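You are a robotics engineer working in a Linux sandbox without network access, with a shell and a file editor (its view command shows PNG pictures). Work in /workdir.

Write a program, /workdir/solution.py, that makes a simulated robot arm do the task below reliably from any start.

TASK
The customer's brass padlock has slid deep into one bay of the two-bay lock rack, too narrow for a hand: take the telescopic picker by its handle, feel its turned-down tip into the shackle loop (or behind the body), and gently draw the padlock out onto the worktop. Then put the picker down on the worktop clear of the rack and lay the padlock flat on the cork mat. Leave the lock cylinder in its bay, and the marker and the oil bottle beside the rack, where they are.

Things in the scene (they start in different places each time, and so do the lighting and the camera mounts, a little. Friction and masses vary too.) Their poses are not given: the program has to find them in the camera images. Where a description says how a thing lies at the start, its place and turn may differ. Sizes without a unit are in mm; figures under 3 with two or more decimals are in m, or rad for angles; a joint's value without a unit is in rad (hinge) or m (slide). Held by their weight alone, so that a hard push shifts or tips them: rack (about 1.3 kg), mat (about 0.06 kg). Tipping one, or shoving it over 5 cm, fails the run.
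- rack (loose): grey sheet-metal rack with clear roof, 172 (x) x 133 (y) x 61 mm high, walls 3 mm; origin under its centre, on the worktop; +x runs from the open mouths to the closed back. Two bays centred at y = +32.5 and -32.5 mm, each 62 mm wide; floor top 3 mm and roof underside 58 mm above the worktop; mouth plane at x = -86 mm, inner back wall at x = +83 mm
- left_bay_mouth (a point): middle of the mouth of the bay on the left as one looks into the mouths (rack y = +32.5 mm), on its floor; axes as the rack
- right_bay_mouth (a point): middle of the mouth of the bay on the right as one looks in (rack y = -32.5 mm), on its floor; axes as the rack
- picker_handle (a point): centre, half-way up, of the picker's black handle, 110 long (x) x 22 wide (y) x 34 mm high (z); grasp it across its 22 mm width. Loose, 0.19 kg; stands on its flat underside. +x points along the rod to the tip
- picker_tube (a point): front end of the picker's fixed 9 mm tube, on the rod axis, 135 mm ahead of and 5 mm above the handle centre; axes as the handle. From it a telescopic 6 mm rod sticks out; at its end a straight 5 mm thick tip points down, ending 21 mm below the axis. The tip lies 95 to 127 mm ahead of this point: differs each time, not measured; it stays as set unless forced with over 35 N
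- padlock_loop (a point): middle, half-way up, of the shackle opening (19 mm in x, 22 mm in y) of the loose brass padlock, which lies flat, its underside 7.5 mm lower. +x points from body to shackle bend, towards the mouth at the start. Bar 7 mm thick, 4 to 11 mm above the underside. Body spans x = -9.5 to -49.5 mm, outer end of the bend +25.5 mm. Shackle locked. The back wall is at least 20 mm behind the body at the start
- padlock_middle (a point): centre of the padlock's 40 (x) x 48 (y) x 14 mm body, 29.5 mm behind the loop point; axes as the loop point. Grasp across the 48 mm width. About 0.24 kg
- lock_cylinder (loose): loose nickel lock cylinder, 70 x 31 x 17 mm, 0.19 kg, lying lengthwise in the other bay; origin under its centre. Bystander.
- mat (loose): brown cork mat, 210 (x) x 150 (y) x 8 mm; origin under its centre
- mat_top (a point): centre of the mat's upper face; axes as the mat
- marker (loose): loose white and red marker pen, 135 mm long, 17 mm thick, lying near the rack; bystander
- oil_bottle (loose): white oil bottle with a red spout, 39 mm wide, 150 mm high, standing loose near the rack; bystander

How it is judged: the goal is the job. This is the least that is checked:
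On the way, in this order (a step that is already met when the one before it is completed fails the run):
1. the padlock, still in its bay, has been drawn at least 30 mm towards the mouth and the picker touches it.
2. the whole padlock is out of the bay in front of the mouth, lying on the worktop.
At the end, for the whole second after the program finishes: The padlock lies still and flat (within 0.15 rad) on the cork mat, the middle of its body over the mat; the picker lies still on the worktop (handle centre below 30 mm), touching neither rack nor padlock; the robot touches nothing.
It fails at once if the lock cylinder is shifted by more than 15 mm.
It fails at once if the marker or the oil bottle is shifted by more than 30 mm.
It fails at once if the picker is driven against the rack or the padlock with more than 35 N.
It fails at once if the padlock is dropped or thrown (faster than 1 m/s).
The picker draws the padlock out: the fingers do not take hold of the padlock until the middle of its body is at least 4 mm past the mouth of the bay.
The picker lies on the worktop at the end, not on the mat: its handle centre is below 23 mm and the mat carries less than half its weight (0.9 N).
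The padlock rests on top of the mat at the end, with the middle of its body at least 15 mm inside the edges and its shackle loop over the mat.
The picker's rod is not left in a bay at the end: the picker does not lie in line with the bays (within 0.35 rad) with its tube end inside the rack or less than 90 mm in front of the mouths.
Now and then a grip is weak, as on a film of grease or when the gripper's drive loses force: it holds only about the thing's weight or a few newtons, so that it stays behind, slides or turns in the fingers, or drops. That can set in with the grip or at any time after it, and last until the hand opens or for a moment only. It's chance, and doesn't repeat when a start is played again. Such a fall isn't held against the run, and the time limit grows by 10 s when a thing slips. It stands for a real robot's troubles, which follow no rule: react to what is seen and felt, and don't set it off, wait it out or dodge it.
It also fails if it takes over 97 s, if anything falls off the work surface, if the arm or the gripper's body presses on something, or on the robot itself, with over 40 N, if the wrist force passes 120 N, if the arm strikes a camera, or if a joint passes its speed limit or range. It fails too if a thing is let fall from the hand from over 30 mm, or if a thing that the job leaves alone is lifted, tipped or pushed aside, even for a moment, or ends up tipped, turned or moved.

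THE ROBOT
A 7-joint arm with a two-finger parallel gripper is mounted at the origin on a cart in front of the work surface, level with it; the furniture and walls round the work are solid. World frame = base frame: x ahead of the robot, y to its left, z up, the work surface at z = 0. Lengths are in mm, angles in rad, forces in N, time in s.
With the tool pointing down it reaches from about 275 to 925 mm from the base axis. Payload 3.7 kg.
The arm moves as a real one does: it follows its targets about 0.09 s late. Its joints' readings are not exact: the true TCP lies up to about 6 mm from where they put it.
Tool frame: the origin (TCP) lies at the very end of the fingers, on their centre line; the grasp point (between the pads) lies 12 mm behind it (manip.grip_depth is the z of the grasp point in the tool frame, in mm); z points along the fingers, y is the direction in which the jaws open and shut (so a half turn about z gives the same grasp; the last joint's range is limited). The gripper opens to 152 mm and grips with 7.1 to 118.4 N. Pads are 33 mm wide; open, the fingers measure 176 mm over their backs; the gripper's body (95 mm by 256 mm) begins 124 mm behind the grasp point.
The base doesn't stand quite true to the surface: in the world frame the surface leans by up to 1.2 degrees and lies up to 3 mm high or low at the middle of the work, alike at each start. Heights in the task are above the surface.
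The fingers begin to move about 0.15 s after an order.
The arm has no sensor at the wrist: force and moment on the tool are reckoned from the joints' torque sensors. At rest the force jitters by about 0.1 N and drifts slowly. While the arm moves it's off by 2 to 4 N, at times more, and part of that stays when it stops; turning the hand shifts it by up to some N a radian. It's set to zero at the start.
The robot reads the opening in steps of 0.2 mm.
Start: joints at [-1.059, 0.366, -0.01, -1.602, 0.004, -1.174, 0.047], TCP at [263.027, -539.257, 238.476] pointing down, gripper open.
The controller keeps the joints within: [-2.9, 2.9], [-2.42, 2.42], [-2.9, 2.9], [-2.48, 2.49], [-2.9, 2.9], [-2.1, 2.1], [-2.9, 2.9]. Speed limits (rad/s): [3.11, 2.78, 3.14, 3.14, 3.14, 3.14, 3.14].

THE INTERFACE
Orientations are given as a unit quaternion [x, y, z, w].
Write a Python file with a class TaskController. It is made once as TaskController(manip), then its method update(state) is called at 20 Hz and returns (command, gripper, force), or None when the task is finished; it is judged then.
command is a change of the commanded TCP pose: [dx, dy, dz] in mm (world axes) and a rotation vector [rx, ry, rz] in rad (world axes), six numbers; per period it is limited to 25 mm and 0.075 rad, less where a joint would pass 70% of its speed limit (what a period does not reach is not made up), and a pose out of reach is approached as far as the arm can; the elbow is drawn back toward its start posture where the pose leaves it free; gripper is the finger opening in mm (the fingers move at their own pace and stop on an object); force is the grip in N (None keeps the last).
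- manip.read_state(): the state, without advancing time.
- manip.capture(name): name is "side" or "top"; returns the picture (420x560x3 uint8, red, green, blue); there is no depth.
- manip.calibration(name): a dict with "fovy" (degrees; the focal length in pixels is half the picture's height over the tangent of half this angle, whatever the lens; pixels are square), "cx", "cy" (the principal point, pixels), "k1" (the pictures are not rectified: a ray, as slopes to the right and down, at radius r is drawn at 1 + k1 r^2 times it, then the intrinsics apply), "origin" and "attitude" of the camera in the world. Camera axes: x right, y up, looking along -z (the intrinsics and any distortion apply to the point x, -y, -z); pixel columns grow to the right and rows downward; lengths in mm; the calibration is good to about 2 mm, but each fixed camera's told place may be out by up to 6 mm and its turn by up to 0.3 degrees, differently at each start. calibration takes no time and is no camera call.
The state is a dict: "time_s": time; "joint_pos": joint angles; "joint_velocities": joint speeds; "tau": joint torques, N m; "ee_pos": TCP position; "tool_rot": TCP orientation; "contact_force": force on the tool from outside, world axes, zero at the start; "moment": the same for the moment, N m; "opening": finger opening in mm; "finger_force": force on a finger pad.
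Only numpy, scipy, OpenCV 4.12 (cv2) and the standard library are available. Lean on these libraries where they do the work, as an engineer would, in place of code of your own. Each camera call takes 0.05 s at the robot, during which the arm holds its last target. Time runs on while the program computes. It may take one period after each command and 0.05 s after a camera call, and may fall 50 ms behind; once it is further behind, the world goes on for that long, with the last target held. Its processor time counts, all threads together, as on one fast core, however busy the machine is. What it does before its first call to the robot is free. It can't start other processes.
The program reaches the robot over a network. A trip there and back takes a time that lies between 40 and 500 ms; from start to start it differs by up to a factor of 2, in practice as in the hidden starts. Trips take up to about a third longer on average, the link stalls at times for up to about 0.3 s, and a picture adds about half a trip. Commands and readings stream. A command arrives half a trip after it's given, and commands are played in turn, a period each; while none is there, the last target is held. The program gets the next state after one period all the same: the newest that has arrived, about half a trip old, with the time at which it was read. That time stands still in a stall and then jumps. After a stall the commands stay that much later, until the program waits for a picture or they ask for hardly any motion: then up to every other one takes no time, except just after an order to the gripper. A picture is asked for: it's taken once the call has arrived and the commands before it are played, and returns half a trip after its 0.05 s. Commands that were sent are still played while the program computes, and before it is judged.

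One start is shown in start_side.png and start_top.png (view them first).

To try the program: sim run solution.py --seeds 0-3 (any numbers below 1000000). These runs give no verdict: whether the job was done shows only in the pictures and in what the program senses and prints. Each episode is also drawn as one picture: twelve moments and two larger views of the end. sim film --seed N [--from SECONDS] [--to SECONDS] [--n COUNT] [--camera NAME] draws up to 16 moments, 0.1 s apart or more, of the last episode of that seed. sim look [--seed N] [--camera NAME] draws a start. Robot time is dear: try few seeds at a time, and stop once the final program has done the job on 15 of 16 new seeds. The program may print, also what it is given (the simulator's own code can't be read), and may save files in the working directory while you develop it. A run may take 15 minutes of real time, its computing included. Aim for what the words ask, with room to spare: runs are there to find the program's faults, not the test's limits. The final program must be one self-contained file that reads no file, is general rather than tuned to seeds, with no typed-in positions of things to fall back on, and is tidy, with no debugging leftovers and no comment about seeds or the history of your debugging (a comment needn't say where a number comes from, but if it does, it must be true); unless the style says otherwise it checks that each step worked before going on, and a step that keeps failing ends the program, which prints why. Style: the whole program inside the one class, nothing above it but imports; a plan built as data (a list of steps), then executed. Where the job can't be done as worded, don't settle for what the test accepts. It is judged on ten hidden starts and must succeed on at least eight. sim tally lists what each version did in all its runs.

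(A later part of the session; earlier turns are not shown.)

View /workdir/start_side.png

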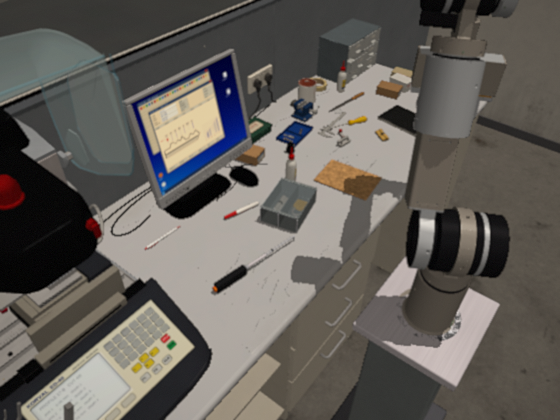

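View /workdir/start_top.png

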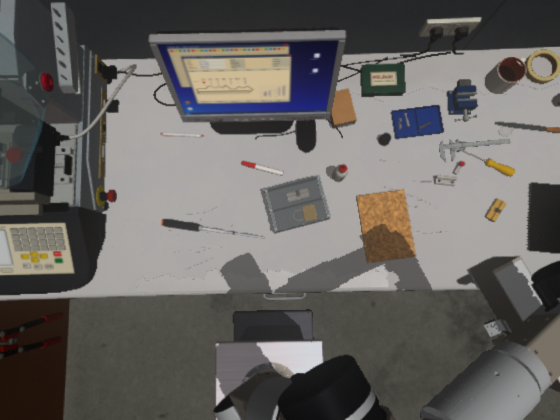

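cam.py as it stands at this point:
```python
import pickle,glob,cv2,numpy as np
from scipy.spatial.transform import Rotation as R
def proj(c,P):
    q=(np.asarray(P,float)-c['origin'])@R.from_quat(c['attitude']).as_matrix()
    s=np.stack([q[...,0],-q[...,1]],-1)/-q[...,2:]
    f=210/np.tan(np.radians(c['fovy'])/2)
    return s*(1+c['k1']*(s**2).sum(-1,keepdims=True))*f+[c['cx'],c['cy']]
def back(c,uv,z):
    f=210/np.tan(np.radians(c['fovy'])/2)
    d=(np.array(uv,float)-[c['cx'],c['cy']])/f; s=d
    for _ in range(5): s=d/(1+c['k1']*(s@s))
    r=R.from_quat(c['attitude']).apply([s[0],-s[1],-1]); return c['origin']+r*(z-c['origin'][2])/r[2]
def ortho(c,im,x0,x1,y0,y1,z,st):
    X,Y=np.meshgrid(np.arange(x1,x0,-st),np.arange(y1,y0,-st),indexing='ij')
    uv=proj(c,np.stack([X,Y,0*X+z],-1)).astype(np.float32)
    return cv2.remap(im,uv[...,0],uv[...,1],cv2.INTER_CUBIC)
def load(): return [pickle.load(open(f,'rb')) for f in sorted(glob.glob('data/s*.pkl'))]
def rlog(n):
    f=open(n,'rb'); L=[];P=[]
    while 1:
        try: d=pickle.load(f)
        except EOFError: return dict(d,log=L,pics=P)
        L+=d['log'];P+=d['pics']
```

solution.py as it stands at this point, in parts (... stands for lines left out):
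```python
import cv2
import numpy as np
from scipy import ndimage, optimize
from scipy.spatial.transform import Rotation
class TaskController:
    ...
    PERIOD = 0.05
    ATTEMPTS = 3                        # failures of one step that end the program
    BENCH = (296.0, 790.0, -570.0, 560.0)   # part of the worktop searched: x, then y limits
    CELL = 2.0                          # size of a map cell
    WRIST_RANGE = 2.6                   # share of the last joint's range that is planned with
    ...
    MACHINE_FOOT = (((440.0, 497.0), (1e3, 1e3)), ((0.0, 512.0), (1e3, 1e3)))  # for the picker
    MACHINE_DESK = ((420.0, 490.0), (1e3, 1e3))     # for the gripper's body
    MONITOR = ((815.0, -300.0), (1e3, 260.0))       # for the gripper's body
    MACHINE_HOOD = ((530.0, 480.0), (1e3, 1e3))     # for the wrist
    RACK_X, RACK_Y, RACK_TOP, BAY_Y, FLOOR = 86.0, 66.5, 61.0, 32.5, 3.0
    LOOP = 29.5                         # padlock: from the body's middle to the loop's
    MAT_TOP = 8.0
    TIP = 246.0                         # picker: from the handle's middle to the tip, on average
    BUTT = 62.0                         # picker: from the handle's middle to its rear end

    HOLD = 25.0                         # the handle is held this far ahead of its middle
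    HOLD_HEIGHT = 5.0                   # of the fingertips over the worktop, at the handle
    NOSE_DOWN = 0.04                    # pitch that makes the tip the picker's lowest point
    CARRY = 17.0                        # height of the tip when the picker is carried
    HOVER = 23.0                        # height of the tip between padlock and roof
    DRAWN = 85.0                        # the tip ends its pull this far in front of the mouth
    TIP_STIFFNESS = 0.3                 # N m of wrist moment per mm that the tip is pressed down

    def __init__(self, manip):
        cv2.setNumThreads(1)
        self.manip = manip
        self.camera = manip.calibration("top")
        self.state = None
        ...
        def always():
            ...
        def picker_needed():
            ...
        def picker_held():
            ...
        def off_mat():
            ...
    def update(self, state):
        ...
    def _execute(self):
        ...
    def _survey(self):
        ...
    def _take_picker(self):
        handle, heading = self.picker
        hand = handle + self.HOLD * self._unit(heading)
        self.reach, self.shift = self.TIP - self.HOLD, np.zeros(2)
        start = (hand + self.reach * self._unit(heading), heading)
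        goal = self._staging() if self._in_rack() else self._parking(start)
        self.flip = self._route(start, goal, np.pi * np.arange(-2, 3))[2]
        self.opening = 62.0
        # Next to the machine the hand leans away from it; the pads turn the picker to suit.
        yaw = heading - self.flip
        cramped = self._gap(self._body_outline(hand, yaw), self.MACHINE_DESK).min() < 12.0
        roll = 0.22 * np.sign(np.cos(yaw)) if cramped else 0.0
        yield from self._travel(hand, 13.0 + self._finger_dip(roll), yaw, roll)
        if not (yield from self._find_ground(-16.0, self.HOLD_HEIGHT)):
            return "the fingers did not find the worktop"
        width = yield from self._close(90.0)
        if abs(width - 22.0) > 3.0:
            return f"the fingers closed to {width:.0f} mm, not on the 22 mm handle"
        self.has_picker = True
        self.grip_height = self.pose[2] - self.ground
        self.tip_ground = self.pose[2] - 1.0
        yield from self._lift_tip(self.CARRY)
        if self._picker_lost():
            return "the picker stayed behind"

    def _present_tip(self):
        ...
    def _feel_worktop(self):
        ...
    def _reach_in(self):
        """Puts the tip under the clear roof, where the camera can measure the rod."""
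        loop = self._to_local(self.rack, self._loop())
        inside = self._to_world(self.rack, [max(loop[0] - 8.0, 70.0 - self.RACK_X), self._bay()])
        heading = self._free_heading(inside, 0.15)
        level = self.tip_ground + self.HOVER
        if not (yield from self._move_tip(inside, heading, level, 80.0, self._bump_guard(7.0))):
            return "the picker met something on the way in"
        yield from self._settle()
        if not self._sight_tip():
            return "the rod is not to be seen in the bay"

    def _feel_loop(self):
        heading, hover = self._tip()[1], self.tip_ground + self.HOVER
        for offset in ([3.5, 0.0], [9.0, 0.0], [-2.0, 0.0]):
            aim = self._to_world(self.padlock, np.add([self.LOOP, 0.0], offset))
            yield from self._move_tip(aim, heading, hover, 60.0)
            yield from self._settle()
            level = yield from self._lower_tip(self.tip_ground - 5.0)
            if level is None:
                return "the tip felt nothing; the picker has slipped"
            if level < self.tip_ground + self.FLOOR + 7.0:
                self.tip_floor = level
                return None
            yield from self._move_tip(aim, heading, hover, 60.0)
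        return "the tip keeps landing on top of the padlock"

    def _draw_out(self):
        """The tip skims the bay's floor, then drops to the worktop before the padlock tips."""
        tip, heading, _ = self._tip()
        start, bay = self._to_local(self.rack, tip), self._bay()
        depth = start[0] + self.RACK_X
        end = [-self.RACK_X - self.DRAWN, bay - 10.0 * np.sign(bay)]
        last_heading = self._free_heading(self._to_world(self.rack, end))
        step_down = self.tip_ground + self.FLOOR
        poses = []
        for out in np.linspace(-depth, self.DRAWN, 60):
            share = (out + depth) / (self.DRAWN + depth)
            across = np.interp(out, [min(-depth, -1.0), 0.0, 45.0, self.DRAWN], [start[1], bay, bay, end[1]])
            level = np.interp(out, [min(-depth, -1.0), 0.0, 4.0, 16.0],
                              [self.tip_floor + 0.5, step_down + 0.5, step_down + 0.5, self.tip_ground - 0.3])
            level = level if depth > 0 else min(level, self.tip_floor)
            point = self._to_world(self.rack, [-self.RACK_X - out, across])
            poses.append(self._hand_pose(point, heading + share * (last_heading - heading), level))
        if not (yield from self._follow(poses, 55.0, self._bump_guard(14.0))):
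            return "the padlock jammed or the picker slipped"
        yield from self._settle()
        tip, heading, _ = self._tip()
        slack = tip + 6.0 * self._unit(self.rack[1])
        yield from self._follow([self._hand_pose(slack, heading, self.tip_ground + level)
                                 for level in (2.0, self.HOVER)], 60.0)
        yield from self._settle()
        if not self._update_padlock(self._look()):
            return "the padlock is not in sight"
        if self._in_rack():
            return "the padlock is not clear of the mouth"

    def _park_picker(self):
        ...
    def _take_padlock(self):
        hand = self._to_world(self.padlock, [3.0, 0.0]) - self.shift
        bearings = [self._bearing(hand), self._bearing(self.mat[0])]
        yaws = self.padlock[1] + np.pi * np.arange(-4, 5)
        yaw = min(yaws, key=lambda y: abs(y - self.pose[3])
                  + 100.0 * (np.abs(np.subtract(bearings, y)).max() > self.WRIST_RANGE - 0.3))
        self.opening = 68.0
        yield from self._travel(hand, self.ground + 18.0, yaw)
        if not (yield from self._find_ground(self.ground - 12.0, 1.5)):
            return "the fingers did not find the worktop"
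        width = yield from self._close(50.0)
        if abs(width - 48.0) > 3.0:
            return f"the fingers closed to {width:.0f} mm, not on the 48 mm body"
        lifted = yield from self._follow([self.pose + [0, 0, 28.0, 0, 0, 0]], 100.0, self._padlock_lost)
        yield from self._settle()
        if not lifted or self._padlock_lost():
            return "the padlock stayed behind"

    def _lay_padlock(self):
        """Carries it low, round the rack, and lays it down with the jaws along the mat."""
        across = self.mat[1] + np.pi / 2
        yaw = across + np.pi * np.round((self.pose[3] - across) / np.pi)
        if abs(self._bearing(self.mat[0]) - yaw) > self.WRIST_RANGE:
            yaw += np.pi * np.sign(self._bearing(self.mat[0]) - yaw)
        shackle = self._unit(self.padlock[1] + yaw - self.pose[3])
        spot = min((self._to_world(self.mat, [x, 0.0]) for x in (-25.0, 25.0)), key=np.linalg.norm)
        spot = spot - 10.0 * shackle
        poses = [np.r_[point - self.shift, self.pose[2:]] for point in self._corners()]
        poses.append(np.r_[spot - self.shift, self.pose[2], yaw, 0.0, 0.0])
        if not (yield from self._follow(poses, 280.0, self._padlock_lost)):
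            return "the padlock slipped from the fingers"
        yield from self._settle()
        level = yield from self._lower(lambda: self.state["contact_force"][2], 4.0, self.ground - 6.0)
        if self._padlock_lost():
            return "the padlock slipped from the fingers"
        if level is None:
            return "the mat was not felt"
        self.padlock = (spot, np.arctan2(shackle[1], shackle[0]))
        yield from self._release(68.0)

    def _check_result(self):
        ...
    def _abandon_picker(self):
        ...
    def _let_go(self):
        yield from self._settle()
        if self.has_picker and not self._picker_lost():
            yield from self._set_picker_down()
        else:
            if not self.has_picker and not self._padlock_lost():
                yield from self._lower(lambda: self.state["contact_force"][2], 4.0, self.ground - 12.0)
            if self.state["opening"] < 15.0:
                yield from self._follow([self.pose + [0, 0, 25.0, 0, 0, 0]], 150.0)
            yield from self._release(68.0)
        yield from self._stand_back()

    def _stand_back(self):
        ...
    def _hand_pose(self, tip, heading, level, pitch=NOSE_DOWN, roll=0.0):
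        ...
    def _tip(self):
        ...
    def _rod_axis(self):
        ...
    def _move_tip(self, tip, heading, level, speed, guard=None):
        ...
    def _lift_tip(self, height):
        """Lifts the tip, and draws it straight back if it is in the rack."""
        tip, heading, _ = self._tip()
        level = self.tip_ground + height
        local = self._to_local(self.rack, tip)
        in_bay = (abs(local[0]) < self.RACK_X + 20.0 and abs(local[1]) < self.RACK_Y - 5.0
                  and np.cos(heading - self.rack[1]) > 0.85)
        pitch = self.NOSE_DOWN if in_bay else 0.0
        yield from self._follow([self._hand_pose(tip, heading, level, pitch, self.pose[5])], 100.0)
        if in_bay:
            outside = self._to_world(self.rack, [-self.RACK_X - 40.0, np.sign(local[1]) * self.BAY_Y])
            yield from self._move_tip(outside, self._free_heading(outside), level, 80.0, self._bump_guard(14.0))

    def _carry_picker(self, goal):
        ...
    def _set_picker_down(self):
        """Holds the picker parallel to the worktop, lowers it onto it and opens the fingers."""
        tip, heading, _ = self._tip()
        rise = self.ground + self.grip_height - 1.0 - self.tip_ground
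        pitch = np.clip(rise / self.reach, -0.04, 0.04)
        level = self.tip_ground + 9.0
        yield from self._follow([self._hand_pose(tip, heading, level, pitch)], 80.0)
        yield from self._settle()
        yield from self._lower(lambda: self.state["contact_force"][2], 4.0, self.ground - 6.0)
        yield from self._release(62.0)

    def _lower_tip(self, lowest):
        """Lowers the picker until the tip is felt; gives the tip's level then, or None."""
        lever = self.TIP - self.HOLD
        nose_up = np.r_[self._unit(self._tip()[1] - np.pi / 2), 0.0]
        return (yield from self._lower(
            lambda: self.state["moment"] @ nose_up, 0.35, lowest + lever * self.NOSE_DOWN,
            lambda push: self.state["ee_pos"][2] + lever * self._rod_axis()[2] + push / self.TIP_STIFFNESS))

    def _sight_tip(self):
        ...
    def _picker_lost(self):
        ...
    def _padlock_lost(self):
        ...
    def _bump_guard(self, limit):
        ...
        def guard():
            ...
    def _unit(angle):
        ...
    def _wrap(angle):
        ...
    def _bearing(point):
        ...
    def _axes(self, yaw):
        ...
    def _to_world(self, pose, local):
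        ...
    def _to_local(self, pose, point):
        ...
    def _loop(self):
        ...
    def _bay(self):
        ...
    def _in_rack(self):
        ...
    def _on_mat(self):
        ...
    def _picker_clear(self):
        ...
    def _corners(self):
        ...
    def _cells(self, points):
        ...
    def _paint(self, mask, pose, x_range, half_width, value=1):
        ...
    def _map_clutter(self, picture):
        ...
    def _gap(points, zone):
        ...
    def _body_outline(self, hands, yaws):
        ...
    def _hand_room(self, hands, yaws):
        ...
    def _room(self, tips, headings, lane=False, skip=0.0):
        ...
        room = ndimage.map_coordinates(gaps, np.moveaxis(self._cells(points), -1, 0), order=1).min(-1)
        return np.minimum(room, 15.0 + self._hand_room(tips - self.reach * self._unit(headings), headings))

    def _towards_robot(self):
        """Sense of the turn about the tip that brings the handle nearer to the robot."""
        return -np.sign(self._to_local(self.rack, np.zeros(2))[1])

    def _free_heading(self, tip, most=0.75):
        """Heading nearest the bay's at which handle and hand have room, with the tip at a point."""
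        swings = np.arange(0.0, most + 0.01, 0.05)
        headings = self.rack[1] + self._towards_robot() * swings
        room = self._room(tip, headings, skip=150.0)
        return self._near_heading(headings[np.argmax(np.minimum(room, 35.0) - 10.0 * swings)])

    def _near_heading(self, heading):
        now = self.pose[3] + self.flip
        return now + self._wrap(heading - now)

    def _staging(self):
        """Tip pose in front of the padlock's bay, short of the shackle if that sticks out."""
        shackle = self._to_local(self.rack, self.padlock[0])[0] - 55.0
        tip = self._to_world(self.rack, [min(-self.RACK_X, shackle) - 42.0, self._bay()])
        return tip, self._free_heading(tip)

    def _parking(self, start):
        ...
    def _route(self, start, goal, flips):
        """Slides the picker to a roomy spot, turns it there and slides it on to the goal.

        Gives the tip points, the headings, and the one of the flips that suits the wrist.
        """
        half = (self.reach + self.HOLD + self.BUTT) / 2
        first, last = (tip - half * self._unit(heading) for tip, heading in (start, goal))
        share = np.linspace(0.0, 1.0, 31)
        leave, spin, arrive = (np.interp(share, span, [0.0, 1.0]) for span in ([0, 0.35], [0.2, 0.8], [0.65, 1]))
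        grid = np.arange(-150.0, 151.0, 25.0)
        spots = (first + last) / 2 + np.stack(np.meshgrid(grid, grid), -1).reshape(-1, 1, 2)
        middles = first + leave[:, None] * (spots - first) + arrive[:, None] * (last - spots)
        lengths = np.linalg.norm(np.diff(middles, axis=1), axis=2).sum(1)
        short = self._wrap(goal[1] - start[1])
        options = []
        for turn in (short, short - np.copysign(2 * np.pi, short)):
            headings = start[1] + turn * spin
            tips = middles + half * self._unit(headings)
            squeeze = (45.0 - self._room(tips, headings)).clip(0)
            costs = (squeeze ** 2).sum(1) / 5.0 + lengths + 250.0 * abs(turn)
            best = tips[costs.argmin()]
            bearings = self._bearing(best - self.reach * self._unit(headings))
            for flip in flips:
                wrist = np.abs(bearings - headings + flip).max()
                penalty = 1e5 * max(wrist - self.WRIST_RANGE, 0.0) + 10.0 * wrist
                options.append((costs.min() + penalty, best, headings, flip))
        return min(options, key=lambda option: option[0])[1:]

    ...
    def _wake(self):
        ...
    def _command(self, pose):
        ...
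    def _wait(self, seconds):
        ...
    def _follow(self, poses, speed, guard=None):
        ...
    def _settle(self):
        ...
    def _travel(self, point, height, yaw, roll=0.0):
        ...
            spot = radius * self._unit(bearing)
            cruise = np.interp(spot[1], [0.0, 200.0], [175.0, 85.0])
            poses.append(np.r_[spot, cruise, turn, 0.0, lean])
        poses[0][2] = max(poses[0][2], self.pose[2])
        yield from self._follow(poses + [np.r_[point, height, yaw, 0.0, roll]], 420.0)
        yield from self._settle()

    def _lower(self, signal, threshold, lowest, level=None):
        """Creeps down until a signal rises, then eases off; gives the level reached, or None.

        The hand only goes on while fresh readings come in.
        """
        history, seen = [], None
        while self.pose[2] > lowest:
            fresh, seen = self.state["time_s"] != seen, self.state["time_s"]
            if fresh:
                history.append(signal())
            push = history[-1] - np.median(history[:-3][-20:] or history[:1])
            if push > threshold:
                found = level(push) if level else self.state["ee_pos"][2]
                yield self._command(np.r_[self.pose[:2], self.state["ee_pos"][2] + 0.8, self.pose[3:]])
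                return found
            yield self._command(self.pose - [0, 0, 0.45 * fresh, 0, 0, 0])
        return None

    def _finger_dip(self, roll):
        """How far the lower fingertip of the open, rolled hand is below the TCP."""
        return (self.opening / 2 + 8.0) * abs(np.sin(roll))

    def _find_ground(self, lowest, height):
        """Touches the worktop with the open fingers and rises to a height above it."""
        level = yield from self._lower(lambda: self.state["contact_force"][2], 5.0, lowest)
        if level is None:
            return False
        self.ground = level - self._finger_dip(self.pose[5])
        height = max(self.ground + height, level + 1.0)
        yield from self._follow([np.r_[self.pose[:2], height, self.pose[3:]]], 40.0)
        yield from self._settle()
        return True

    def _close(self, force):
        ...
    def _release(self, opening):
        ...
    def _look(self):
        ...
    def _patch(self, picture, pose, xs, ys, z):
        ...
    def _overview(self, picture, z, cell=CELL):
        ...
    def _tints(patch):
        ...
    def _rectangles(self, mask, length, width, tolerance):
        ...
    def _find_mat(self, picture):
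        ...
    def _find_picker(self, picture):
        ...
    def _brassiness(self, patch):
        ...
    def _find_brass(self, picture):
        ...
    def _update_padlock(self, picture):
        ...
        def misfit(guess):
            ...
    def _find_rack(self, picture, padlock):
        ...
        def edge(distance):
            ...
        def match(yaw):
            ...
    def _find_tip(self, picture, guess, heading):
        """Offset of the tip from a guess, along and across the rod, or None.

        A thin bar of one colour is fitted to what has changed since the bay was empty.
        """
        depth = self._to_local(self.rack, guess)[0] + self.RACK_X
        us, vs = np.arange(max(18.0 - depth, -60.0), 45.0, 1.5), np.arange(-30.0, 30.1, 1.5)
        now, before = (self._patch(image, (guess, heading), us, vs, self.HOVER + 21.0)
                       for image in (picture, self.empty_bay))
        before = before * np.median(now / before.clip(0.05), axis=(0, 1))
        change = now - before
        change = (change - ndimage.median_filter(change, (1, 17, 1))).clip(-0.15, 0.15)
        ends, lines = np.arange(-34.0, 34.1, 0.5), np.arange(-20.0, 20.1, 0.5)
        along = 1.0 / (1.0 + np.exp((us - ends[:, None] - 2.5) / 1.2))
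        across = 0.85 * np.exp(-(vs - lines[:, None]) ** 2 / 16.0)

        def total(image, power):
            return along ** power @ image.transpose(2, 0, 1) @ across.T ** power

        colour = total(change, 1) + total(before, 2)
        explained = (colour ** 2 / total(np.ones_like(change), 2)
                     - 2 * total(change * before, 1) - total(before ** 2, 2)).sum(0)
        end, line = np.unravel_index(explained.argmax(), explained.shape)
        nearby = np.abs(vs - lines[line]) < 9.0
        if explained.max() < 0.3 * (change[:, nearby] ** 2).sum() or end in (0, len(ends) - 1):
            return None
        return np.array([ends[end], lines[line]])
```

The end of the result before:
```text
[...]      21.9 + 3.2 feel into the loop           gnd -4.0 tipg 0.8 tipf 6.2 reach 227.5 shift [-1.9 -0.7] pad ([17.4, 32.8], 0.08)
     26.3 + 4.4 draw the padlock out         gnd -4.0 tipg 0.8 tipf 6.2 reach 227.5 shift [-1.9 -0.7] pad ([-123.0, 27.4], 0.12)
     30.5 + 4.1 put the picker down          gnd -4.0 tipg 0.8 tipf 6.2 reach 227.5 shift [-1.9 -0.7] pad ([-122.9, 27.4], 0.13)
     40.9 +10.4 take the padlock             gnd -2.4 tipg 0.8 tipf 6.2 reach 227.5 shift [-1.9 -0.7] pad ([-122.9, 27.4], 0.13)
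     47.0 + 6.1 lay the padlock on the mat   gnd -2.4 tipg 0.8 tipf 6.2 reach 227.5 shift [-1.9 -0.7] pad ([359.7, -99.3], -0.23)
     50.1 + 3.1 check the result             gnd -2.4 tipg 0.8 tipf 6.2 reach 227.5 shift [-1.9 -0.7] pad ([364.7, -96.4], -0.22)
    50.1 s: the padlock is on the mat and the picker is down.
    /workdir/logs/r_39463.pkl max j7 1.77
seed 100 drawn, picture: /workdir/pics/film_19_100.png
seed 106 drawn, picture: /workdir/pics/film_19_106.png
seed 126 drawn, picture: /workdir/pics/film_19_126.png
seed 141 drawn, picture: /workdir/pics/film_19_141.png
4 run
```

```bash
cd /workdir; cat > an.py <<'E'
from cam import *
import sys
np.set_printoptions(precision=1,suppress=True,linewidth=200)
rows=[]
for f in sys.argv[1:]:
    d=rlog(f); L=d['log']; print(f)
    F=np.array([l['contact_force'] for l in L]); M=np.array([l['moment'] for l in L]); tag=np.array([l['tag'] for l in L])
    print('  '+'; '.join('%s F%.0f h%.1f M%.1f'%(t[:14],np.linalg.norm(F[tag==t]-F[tag==t][0],axis=1).max(),np.linalg.norm((F[tag==t]-F[tag==t][0])[:,:2],axis=1).max(),np.linalg.norm(M[tag==t]-M[tag==t][0],axis=1).max()) for t in dict.fromkeys(tag) if t))
    rows.append(np.hstack([cv2.resize(p[2][125:300,100:450,::-1],None,fx=1.4,fy=1.4,interpolation=2) for p in d['pics'] if p[0][:4] in('reac','draw','put ','chec')][-4:]))
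cv2.imwrite('pics/a.png',np.vstack([r for r in rows if r.shape==rows[0].shape]))
E
python3 an.py logs/r_*; python3 - <<'E'
from cam import *
np.set_printoptions(precision=1,suppress=True,linewidth=200)
for f in('35635','39463'):
    L=rlog('logs/r_%s.pkl'%f)['log']; F=np.array([np.linalg.norm(l['contact_force']) for l in L]); i=F.argmax()
    for l in L[i-14:i+10]: print(l['tag'],'%.2f'%l['time_s'],l['q'][2].round(1),l['ee_pos']-l['q'][:3],l['contact_force'],l['finger_force'],l['opening'])
E
```

View /workdir/pics/a.png

```text
logs/r_35635.pkl
  survey the ben F0 h0.0 M0.0; take the picke F94 h27.1 M6.2; bring the tip  F13 h4.2 M0.9; feel for the w F7 h4.2 M1.0; reach into the F3 h2.6 M0.4; feel into the  F3 h2.1 M0.7; draw the padlo F5 h3.1 M1.1; put the picker F28 h5.2 M0.7; take the padlo F36 h9.1 M1.6; lay the padloc F57 h13.7 M3.7; check the resu F6 h5.8 M0.6
logs/r_35879.pkl
  survey the ben F0 h0.0 M0.0; take the picke F47 h10.8 M3.2; bring the tip  F4 h4.0 M0.4; feel for the w F6 h3.3 M1.3; reach into the F3 h3.1 M0.2; feel into the  F2 h2.4 M0.4; draw the padlo F6 h4.7 M1.3; put the picker F23 h3.9 M1.3; take the padlo F50 h16.2 M4.2; lay the padloc F19 h5.4 M1.1; check the resu F19 h8.9 M1.7
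logs/r_37065.pkl
  survey the ben F0 h0.0 M0.0; take the picke F75 h15.7 M4.7; bring the tip  F5 h4.6 M0.6; feel for the w F11 h3.5 M1.6; reach into the F4 h3.6 M0.3; feel into the  F5 h2.0 M0.5; draw the padlo F7 h5.7 M1.8; put the picker F26 h6.8 M2.0; take the padlo F45 h12.7 M3.0; lay the padloc F22 h7.5 M1.6; check the resu F15 h7.0 M1.1
logs/r_39463.pkl
  survey the ben F0 h0.0 M0.0; take the picke F95 h23.0 M6.0; bring the tip  F17 h4.9 M0.7; feel for the w F11 h9.3 M1.7; reach into the F2 h1.6 M0.2; feel into the  F3 h1.8 M0.5; draw the padlo F6 h5.6 M1.2; put the picker F33 h6.2 M1.7; take the padlo F94 h19.2 M4.7; lay the padloc F70 h19.9 M5.6; check the resu F5 h4.3 M0.4
take the picker 8.00 -0.1 [ 0.2 -0.5  5. ] [ 0.6 -3.8  0.4] 0.0 62.04
take the picker 8.03 -0.5 [ 0.1 -0.5  5.1] [ 0.5 -3.7  0.7] 0.0 62.04
take the picker 8.10 -1.0 [ 0.2 -0.5  5. ] [ 0.5 -3.9  0.8] 0.0 62.04
take the picker 8.16 -1.4 [ 0.2 -0.5  4.9] [ 0.8 -3.8  0.8] 0.0 62.04
take the picker 8.20 -1.9 [ 0.2 -0.5  5. ] [ 0.8 -3.9  0.6] 0.0 62.04
take the picker 8.25 -2.3 [ 0.2 -0.5  5. ] [ 1.  -3.7  1. ] 0.0021408826803082093 62.04
take the picker 8.30 3.1 [ 0.2 -0.5 -0.8] [-1.  -4.7 12.4] 5.837830461459816 62.04
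take the picker 8.34 3.1 [ 0.2 -0.5 -1. ] [-5.3 -5.9 27.2] 13.017459917755332 62.04
take the picker 8.39 3.2 [ 0.3 -0.4 -1.1] [-8.1 -7.2 36.1] 17.524294344184455 62.04
take the picker 8.46 3.2 [ 0.3 -0.5 -1.3] [-10.7  -8.3  47.2] 22.997843435732648 62.04
take the picker 8.51 3.3 [ 0.3 -0.5 -1.4] [-13.2  -9.5  57.9] 28.37868091184646 62.04
take the picker 8.55 3.3 [ 0.3 -0.5 -1.4] [-15.7 -10.7  67.3] 33.01968477317132 62.04
take the picker 8.60 3.3 [ 0.4 -0.5 -1.5] [-18.6 -12.   78. ] 38.38422406639438 62.04
take the picker 8.65 3.3 [ 0.4 -0.5 -1.5] [-21.5 -13.3  88.7] 43.70494463830255 62.04
take the picker 8.70 3.3 [ 0.4 -0.4 -1.5] [-22.9 -14.6  89.7] 44.359194837743416 62.04
take the picker 8.75 3.3 [ 0.4 -0.4 -1.4] [-16.4 -13.1  67.3] 33.00839776331486 62.04
take the picker 8.79 3.3 [ 0.4 -0.4 -1.3] [-11.9 -12.4  50.5] 24.699000886757858 62.04
take the picker 8.83 3.3 [ 0.3 -0.4 -1.2] [ -9.7 -11.4  39.5] 19.17088428454008 62.04
take the picker 8.89 3.3 [ 0.3 -0.4 -1.1] [-6.7 -9.7 26.8] 13.01597095822217 62.04
take the picker 8.95 3.3 [ 0.3 -0.4 -1. ] [-3.9 -8.5 15.3] 7.305853092984762 62.04
take the picker 8.99 3.3 [ 0.3 -0.4 -0.9] [-2.4 -7.8  8.5] 3.9892993288231082 62.04
take the picker 9.05 3.3 [ 0.4 -0.3 -0.7] [-0.7 -6.3  2. ] 0.7578694047333556 62.04
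take the picker 9.10 3.3 [ 0.6  0.2 -0.4] [ 0.2 -4.7  0.3] 0.0 62.04
take the picker 9.15 3.3 [ 0.9  0.7 -0. ] [ 0.1 -4.2  1. ] 0.0 62.04
take the picker 8.06 -5.9 [ 0.2 -0.5  4.8] [-1.8  0.2  0.6] 0.0 62.04
take the picker 8.11 -6.3 [ 0.2 -0.5  4.8] [-1.8 -0.4  0.8] 0.0 62.04
take the picker 8.15 -6.8 [ 0.2 -0.5  4.8] [-1.6  0.1  0.5] 0.0 62.04
take the picker 8.19 -7.2 [ 0.2 -0.4  4.9] [-1.   0.3  0.3] 0.0 62.04
take the picker 8.25 -7.7 [ 0.2 -0.5  4.8] [-1.   0.4  0.7] 0.0 62.04
take the picker 8.31 -8.1 [ 0.2 -0.5  4.8] [-1.1  0.3  0.4] 0.0 62.04
take the picker 8.36 -8.6 [ 0.2 -0.5  4.8] [-1.4  0.8  2.8] 1.5546355324249816 62.04
take the picker 8.40 -3.2 [ 0.2 -0.5 -0.8] [-6.7  1.2 27.1] 13.396557248197496 62.04
take the picker 8.46 -2.8 [ 0.2 -0.5 -1.2] [-9.3  1.2 34.6] 16.974414018332027 62.04
take the picker 8.51 -1.8 [ 0.2 -0.5 -2.2] [-10.4   1.4  41.2] 20.302137506660074 62.04
take the picker 8.54 -0.5 [ 0.2 -0.5 -3.6] [-12.1   1.4  48.2] 23.804366685217246 62.04
take the picker 8.61 0.6 [ 0.2 -0.5 -4.7] [-15.8   1.5  62.7] 30.957134894561023 62.04
take the picker 8.66 1.0 [ 0.2 -0.5 -5.1] [-18.2   1.5  72.5] 35.81040525343269 62.04
take the picker 8.71 1.0 [ 0.2 -0.5 -5.2] [-20.5   1.5  82.4] 40.73026939295232 62.04
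take the picker 8.76 1.0 [ 0.2 -0.5 -5.2] [-23.    1.7  92.5] 45.74883290100843 62.04
take the picker 8.81 1.0 [ 0.2 -0.5 -5.1] [-17.4   0.6  64.6] 31.891585600096732 62.04
take the picker 8.85 1.0 [ 0.2 -0.5 -5. ] [-11.6  -0.4  33. ] 16.01044524810277 62.04
take the picker 8.91 1.0 [ 0.2 -0.5 -4.9] [-7.  -0.2 14.8] 7.061931939097121 62.04
take the picker 8.94 1.0 [ 0.2 -0.5 -4.9] [-4.3 -0.3  5.1] 2.354120058053013 62.04
take the picker 9.01 1.0 [ 0.9 -0.1 -4.5] [-0.4  1.6 -0.2] 0.0 62.04
take the picker 9.06 1.0 [ 0.7 -0.1 -4.1] [-1.2  1.2  0.1] 0.0 62.04
take the picker 9.10 1.0 [ 0.2 -0.3 -3.9] [-2.   1.   0.2] 0.0 62.04
take the picker 9.16 1.0 [-0.4 -0.6 -3.6] [-2.   0.9 -0.1] 0.0 62.04
take the picker 9.21 1.0 [-0.6 -0.7 -3.1] [-1.8  0.4  0.4] 0.0 62.04
```

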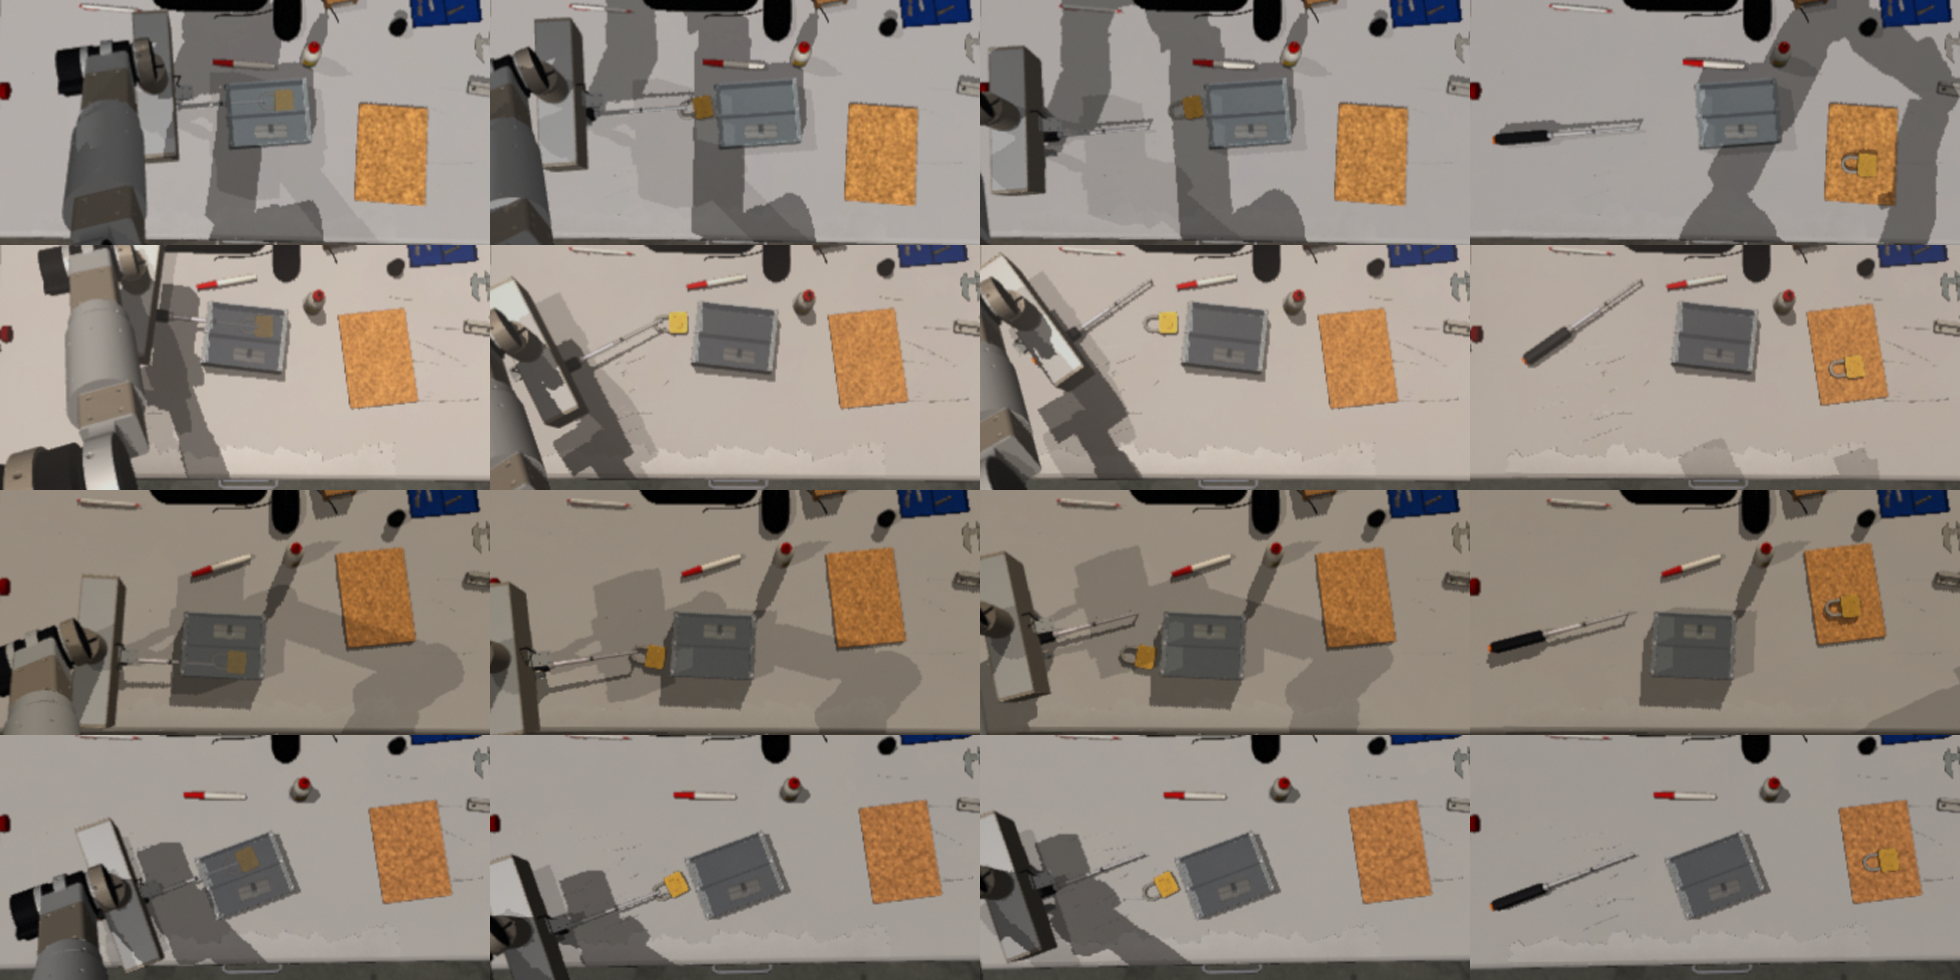

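```bash
cd /workdir; python3 - <<'E'
from cam import *
np.set_printoptions(precision=2,suppress=True,linewidth=200)
for f in sorted(glob.glob('logs/r_*')):
    L=rlog(f)['log']; print([ (round(l['time_s'],2),l['ee_pos'].round(2).tolist()) for l in L[:13:3]])
    E=[L[i]['ee_pos']-L[i]['q'][:3] for i in range(20,len(L)) if np.abs(L[i]['q']-L[i-9]['q']).max()==0]
    print(len(E),np.median(E,0),np.std(E,0))
E
python3 - <<'E'
s=open('/workdir/solution.py').read()
def rep(a,b,n=1):
    global s
    assert s.count(a)==n,(a,s.count(a))
    s=s.replace(a,b)
a=s.index("    def _lower(self"); b=s.index("    def _finger_dip")
s=s[:a]+'''    def _lower(self, signal, threshold, lowest, lead, level=None):
        """Creeps down until a signal rises, then eases off; gives the level reached, or None.

        The command is kept within a lead of the last reading, which bounds the push however
        late the link is.
        """
        history, seen = [], None
        while self.pose[2] > lowest:
            fresh, seen = self.state["time_s"] != seen, self.state["time_s"]
            height = self.state["ee_pos"][2]
            if fresh:
                history.append(signal())
            push = history[-1] - np.median(history[:-3][-20:] or history[:1])
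            if push > threshold:
                found = level(push) if level else height
                yield self._command(np.r_[self.pose[:2], height + 0.8, self.pose[3:]])
                return found
            step = np.clip(lead - (height - self.pose[2]), 0.06 * fresh, 0.5)
            yield self._command(self.pose - [0, 0, step, 0, 0, 0])
        return None

    def _lower_hand(self, lowest):
        return (yield from self._lower(lambda: self.state["contact_force"][2], 4.5, lowest, 1.9))

'''+s[b:]
rep('self._lower(lambda: self.state["contact_force"][2], 4.0, self.ground - 6.0)','self._lower_hand(self.ground - 8.0)',2)
rep('self._lower(lambda: self.state["contact_force"][2], 4.0, self.ground - 12.0)','self._lower_hand(self.ground - 12.0)')
rep('self._lower(lambda: self.state["contact_force"][2], 5.0, lowest)','self._lower_hand(lowest)')
rep("lowest + lever * self.NOSE_DOWN,\n","lowest + lever * self.NOSE_DOWN, 3.0,\n")
rep("13.0 + self._finger_dip(roll)","10.0 + self._finger_dip(roll)")
rep("self.ground + 18.0, yaw","self.ground + 14.0, yaw")
rep("[0, 0, 28.0, 0, 0, 0]","[0, 0, 24.0, 0, 0, 0]")
rep("level = self.tip_ground + 9.0","level = self.tip_ground + 7.0")
rep("ends[:, None] - 2.5)","ends[:, None] - 0.5)")
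rep("([3.5, 0.0], [9.0, 0.0], [-2.0, 0.0])","([4.0, 0.0], [10.0, 0.0], [-2.0, 0.0])")
rep("self._to_world(self.padlock, [3.0, 0.0])","self._to_world(self.padlock, [4.0, 0.0])")
rep("    DRAWN = 85.0                        # the tip ends its pull this far in front of the mouth\n","")
rep('''        end = [-self.RACK_X - self.DRAWN, bay - 10.0 * np.sign(bay)]
        last_heading = self._free_heading(self._to_world(self.rack, end))
''','''        inwards = bay - 10.0 * np.sign(bay)
        for drawn in (100.0, 94.0, 88.0):
            last_heading, room = self._free_heading(self._to_world(self.rack, [-self.RACK_X - drawn, inwards]))
            if room > 28.0:
                break
''')
rep("self.DRAWN","drawn",3)
rep("[start[1], bay, bay, end[1]]","[start[1], bay, bay, inwards]")
rep("self._free_heading(inside, 0.15)","self._free_heading(inside, 0.15)[0]")
rep("self._free_heading(outside)","self._free_heading(outside)[0]")
rep("return tip, self._free_heading(tip)","return tip, self._free_heading(tip)[0]")
a=s.index("    def _free_heading"); b=s.index("    def _staging")
s=s[:a]+'''    def _free_heading(self, tip, most=0.75):
        """Heading nearest the bay's that leaves room for handle and hand, and that room."""
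        swings = np.arange(0.0, most + 0.01, 0.05)
        headings = self.rack[1] + self._towards_robot() * swings
        room = self._room(tip, headings, skip=150.0)
        best = np.argmax(np.minimum(room, 35.0) - 10.0 * swings)
        return headings[best], room[best]

'''+s[b:]
rep("heading + share * (last_heading - heading)","heading + share * self._wrap(last_heading - heading)")
rep('''                penalty = 1e5 * max(wrist - self.WRIST_RANGE, 0.0) + 10.0 * wrist
''','''                at_mat = abs(self._bearing(self.mat[0]) - headings[-1] + flip)
                penalty = 1e5 * max(wrist - self.WRIST_RANGE, 0.0) + 10.0 * at_mat
''')
open('/workdir/solution.py','w').write(s)
E
```

```text
[(0.0, [262.88, -538.8, 237.76]), (0.11, [262.88, -538.79, 237.76]), (0.24, [262.87, -538.8, 237.76]), (0.4, [262.88, -538.8, 237.76]), (1.13, [263.25, -539.49, 238.99])]
130 [ 0.11 -0.45  0.75] [0.89 0.79 1.12]
[(0.0, [262.87, -538.8, 237.76]), (0.12, [262.88, -538.8, 237.76]), (0.26, [262.88, -538.8, 237.76]), (0.41, [262.87, -538.8, 237.76]), (1.04, [263.23, -539.44, 238.83])]
73 [ 0.03 -0.45  0.49] [1.13 0.87 1.28]
[(0.0, [262.88, -538.8, 237.76]), (0.11, [262.87, -538.8, 237.76]), (0.26, [262.87, -538.8, 237.76]), (0.4, [262.87, -538.8, 237.76]), (1.41, [263.34, -539.66, 239.01])]
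93 [ 0.23 -0.1   0.65] [1.17 1.15 1.47]
[(0.0, [262.87, -538.8, 237.76]), (0.1, [262.88, -538.8, 237.76]), (0.24, [262.88, -538.8, 237.76]), (0.4, [262.88, -538.8, 237.76]), (1.36, [263.31, -539.6, 239.01])]
131 [ 0.21 -0.48  0.75] [0.82 0.73 1.2 ]
```

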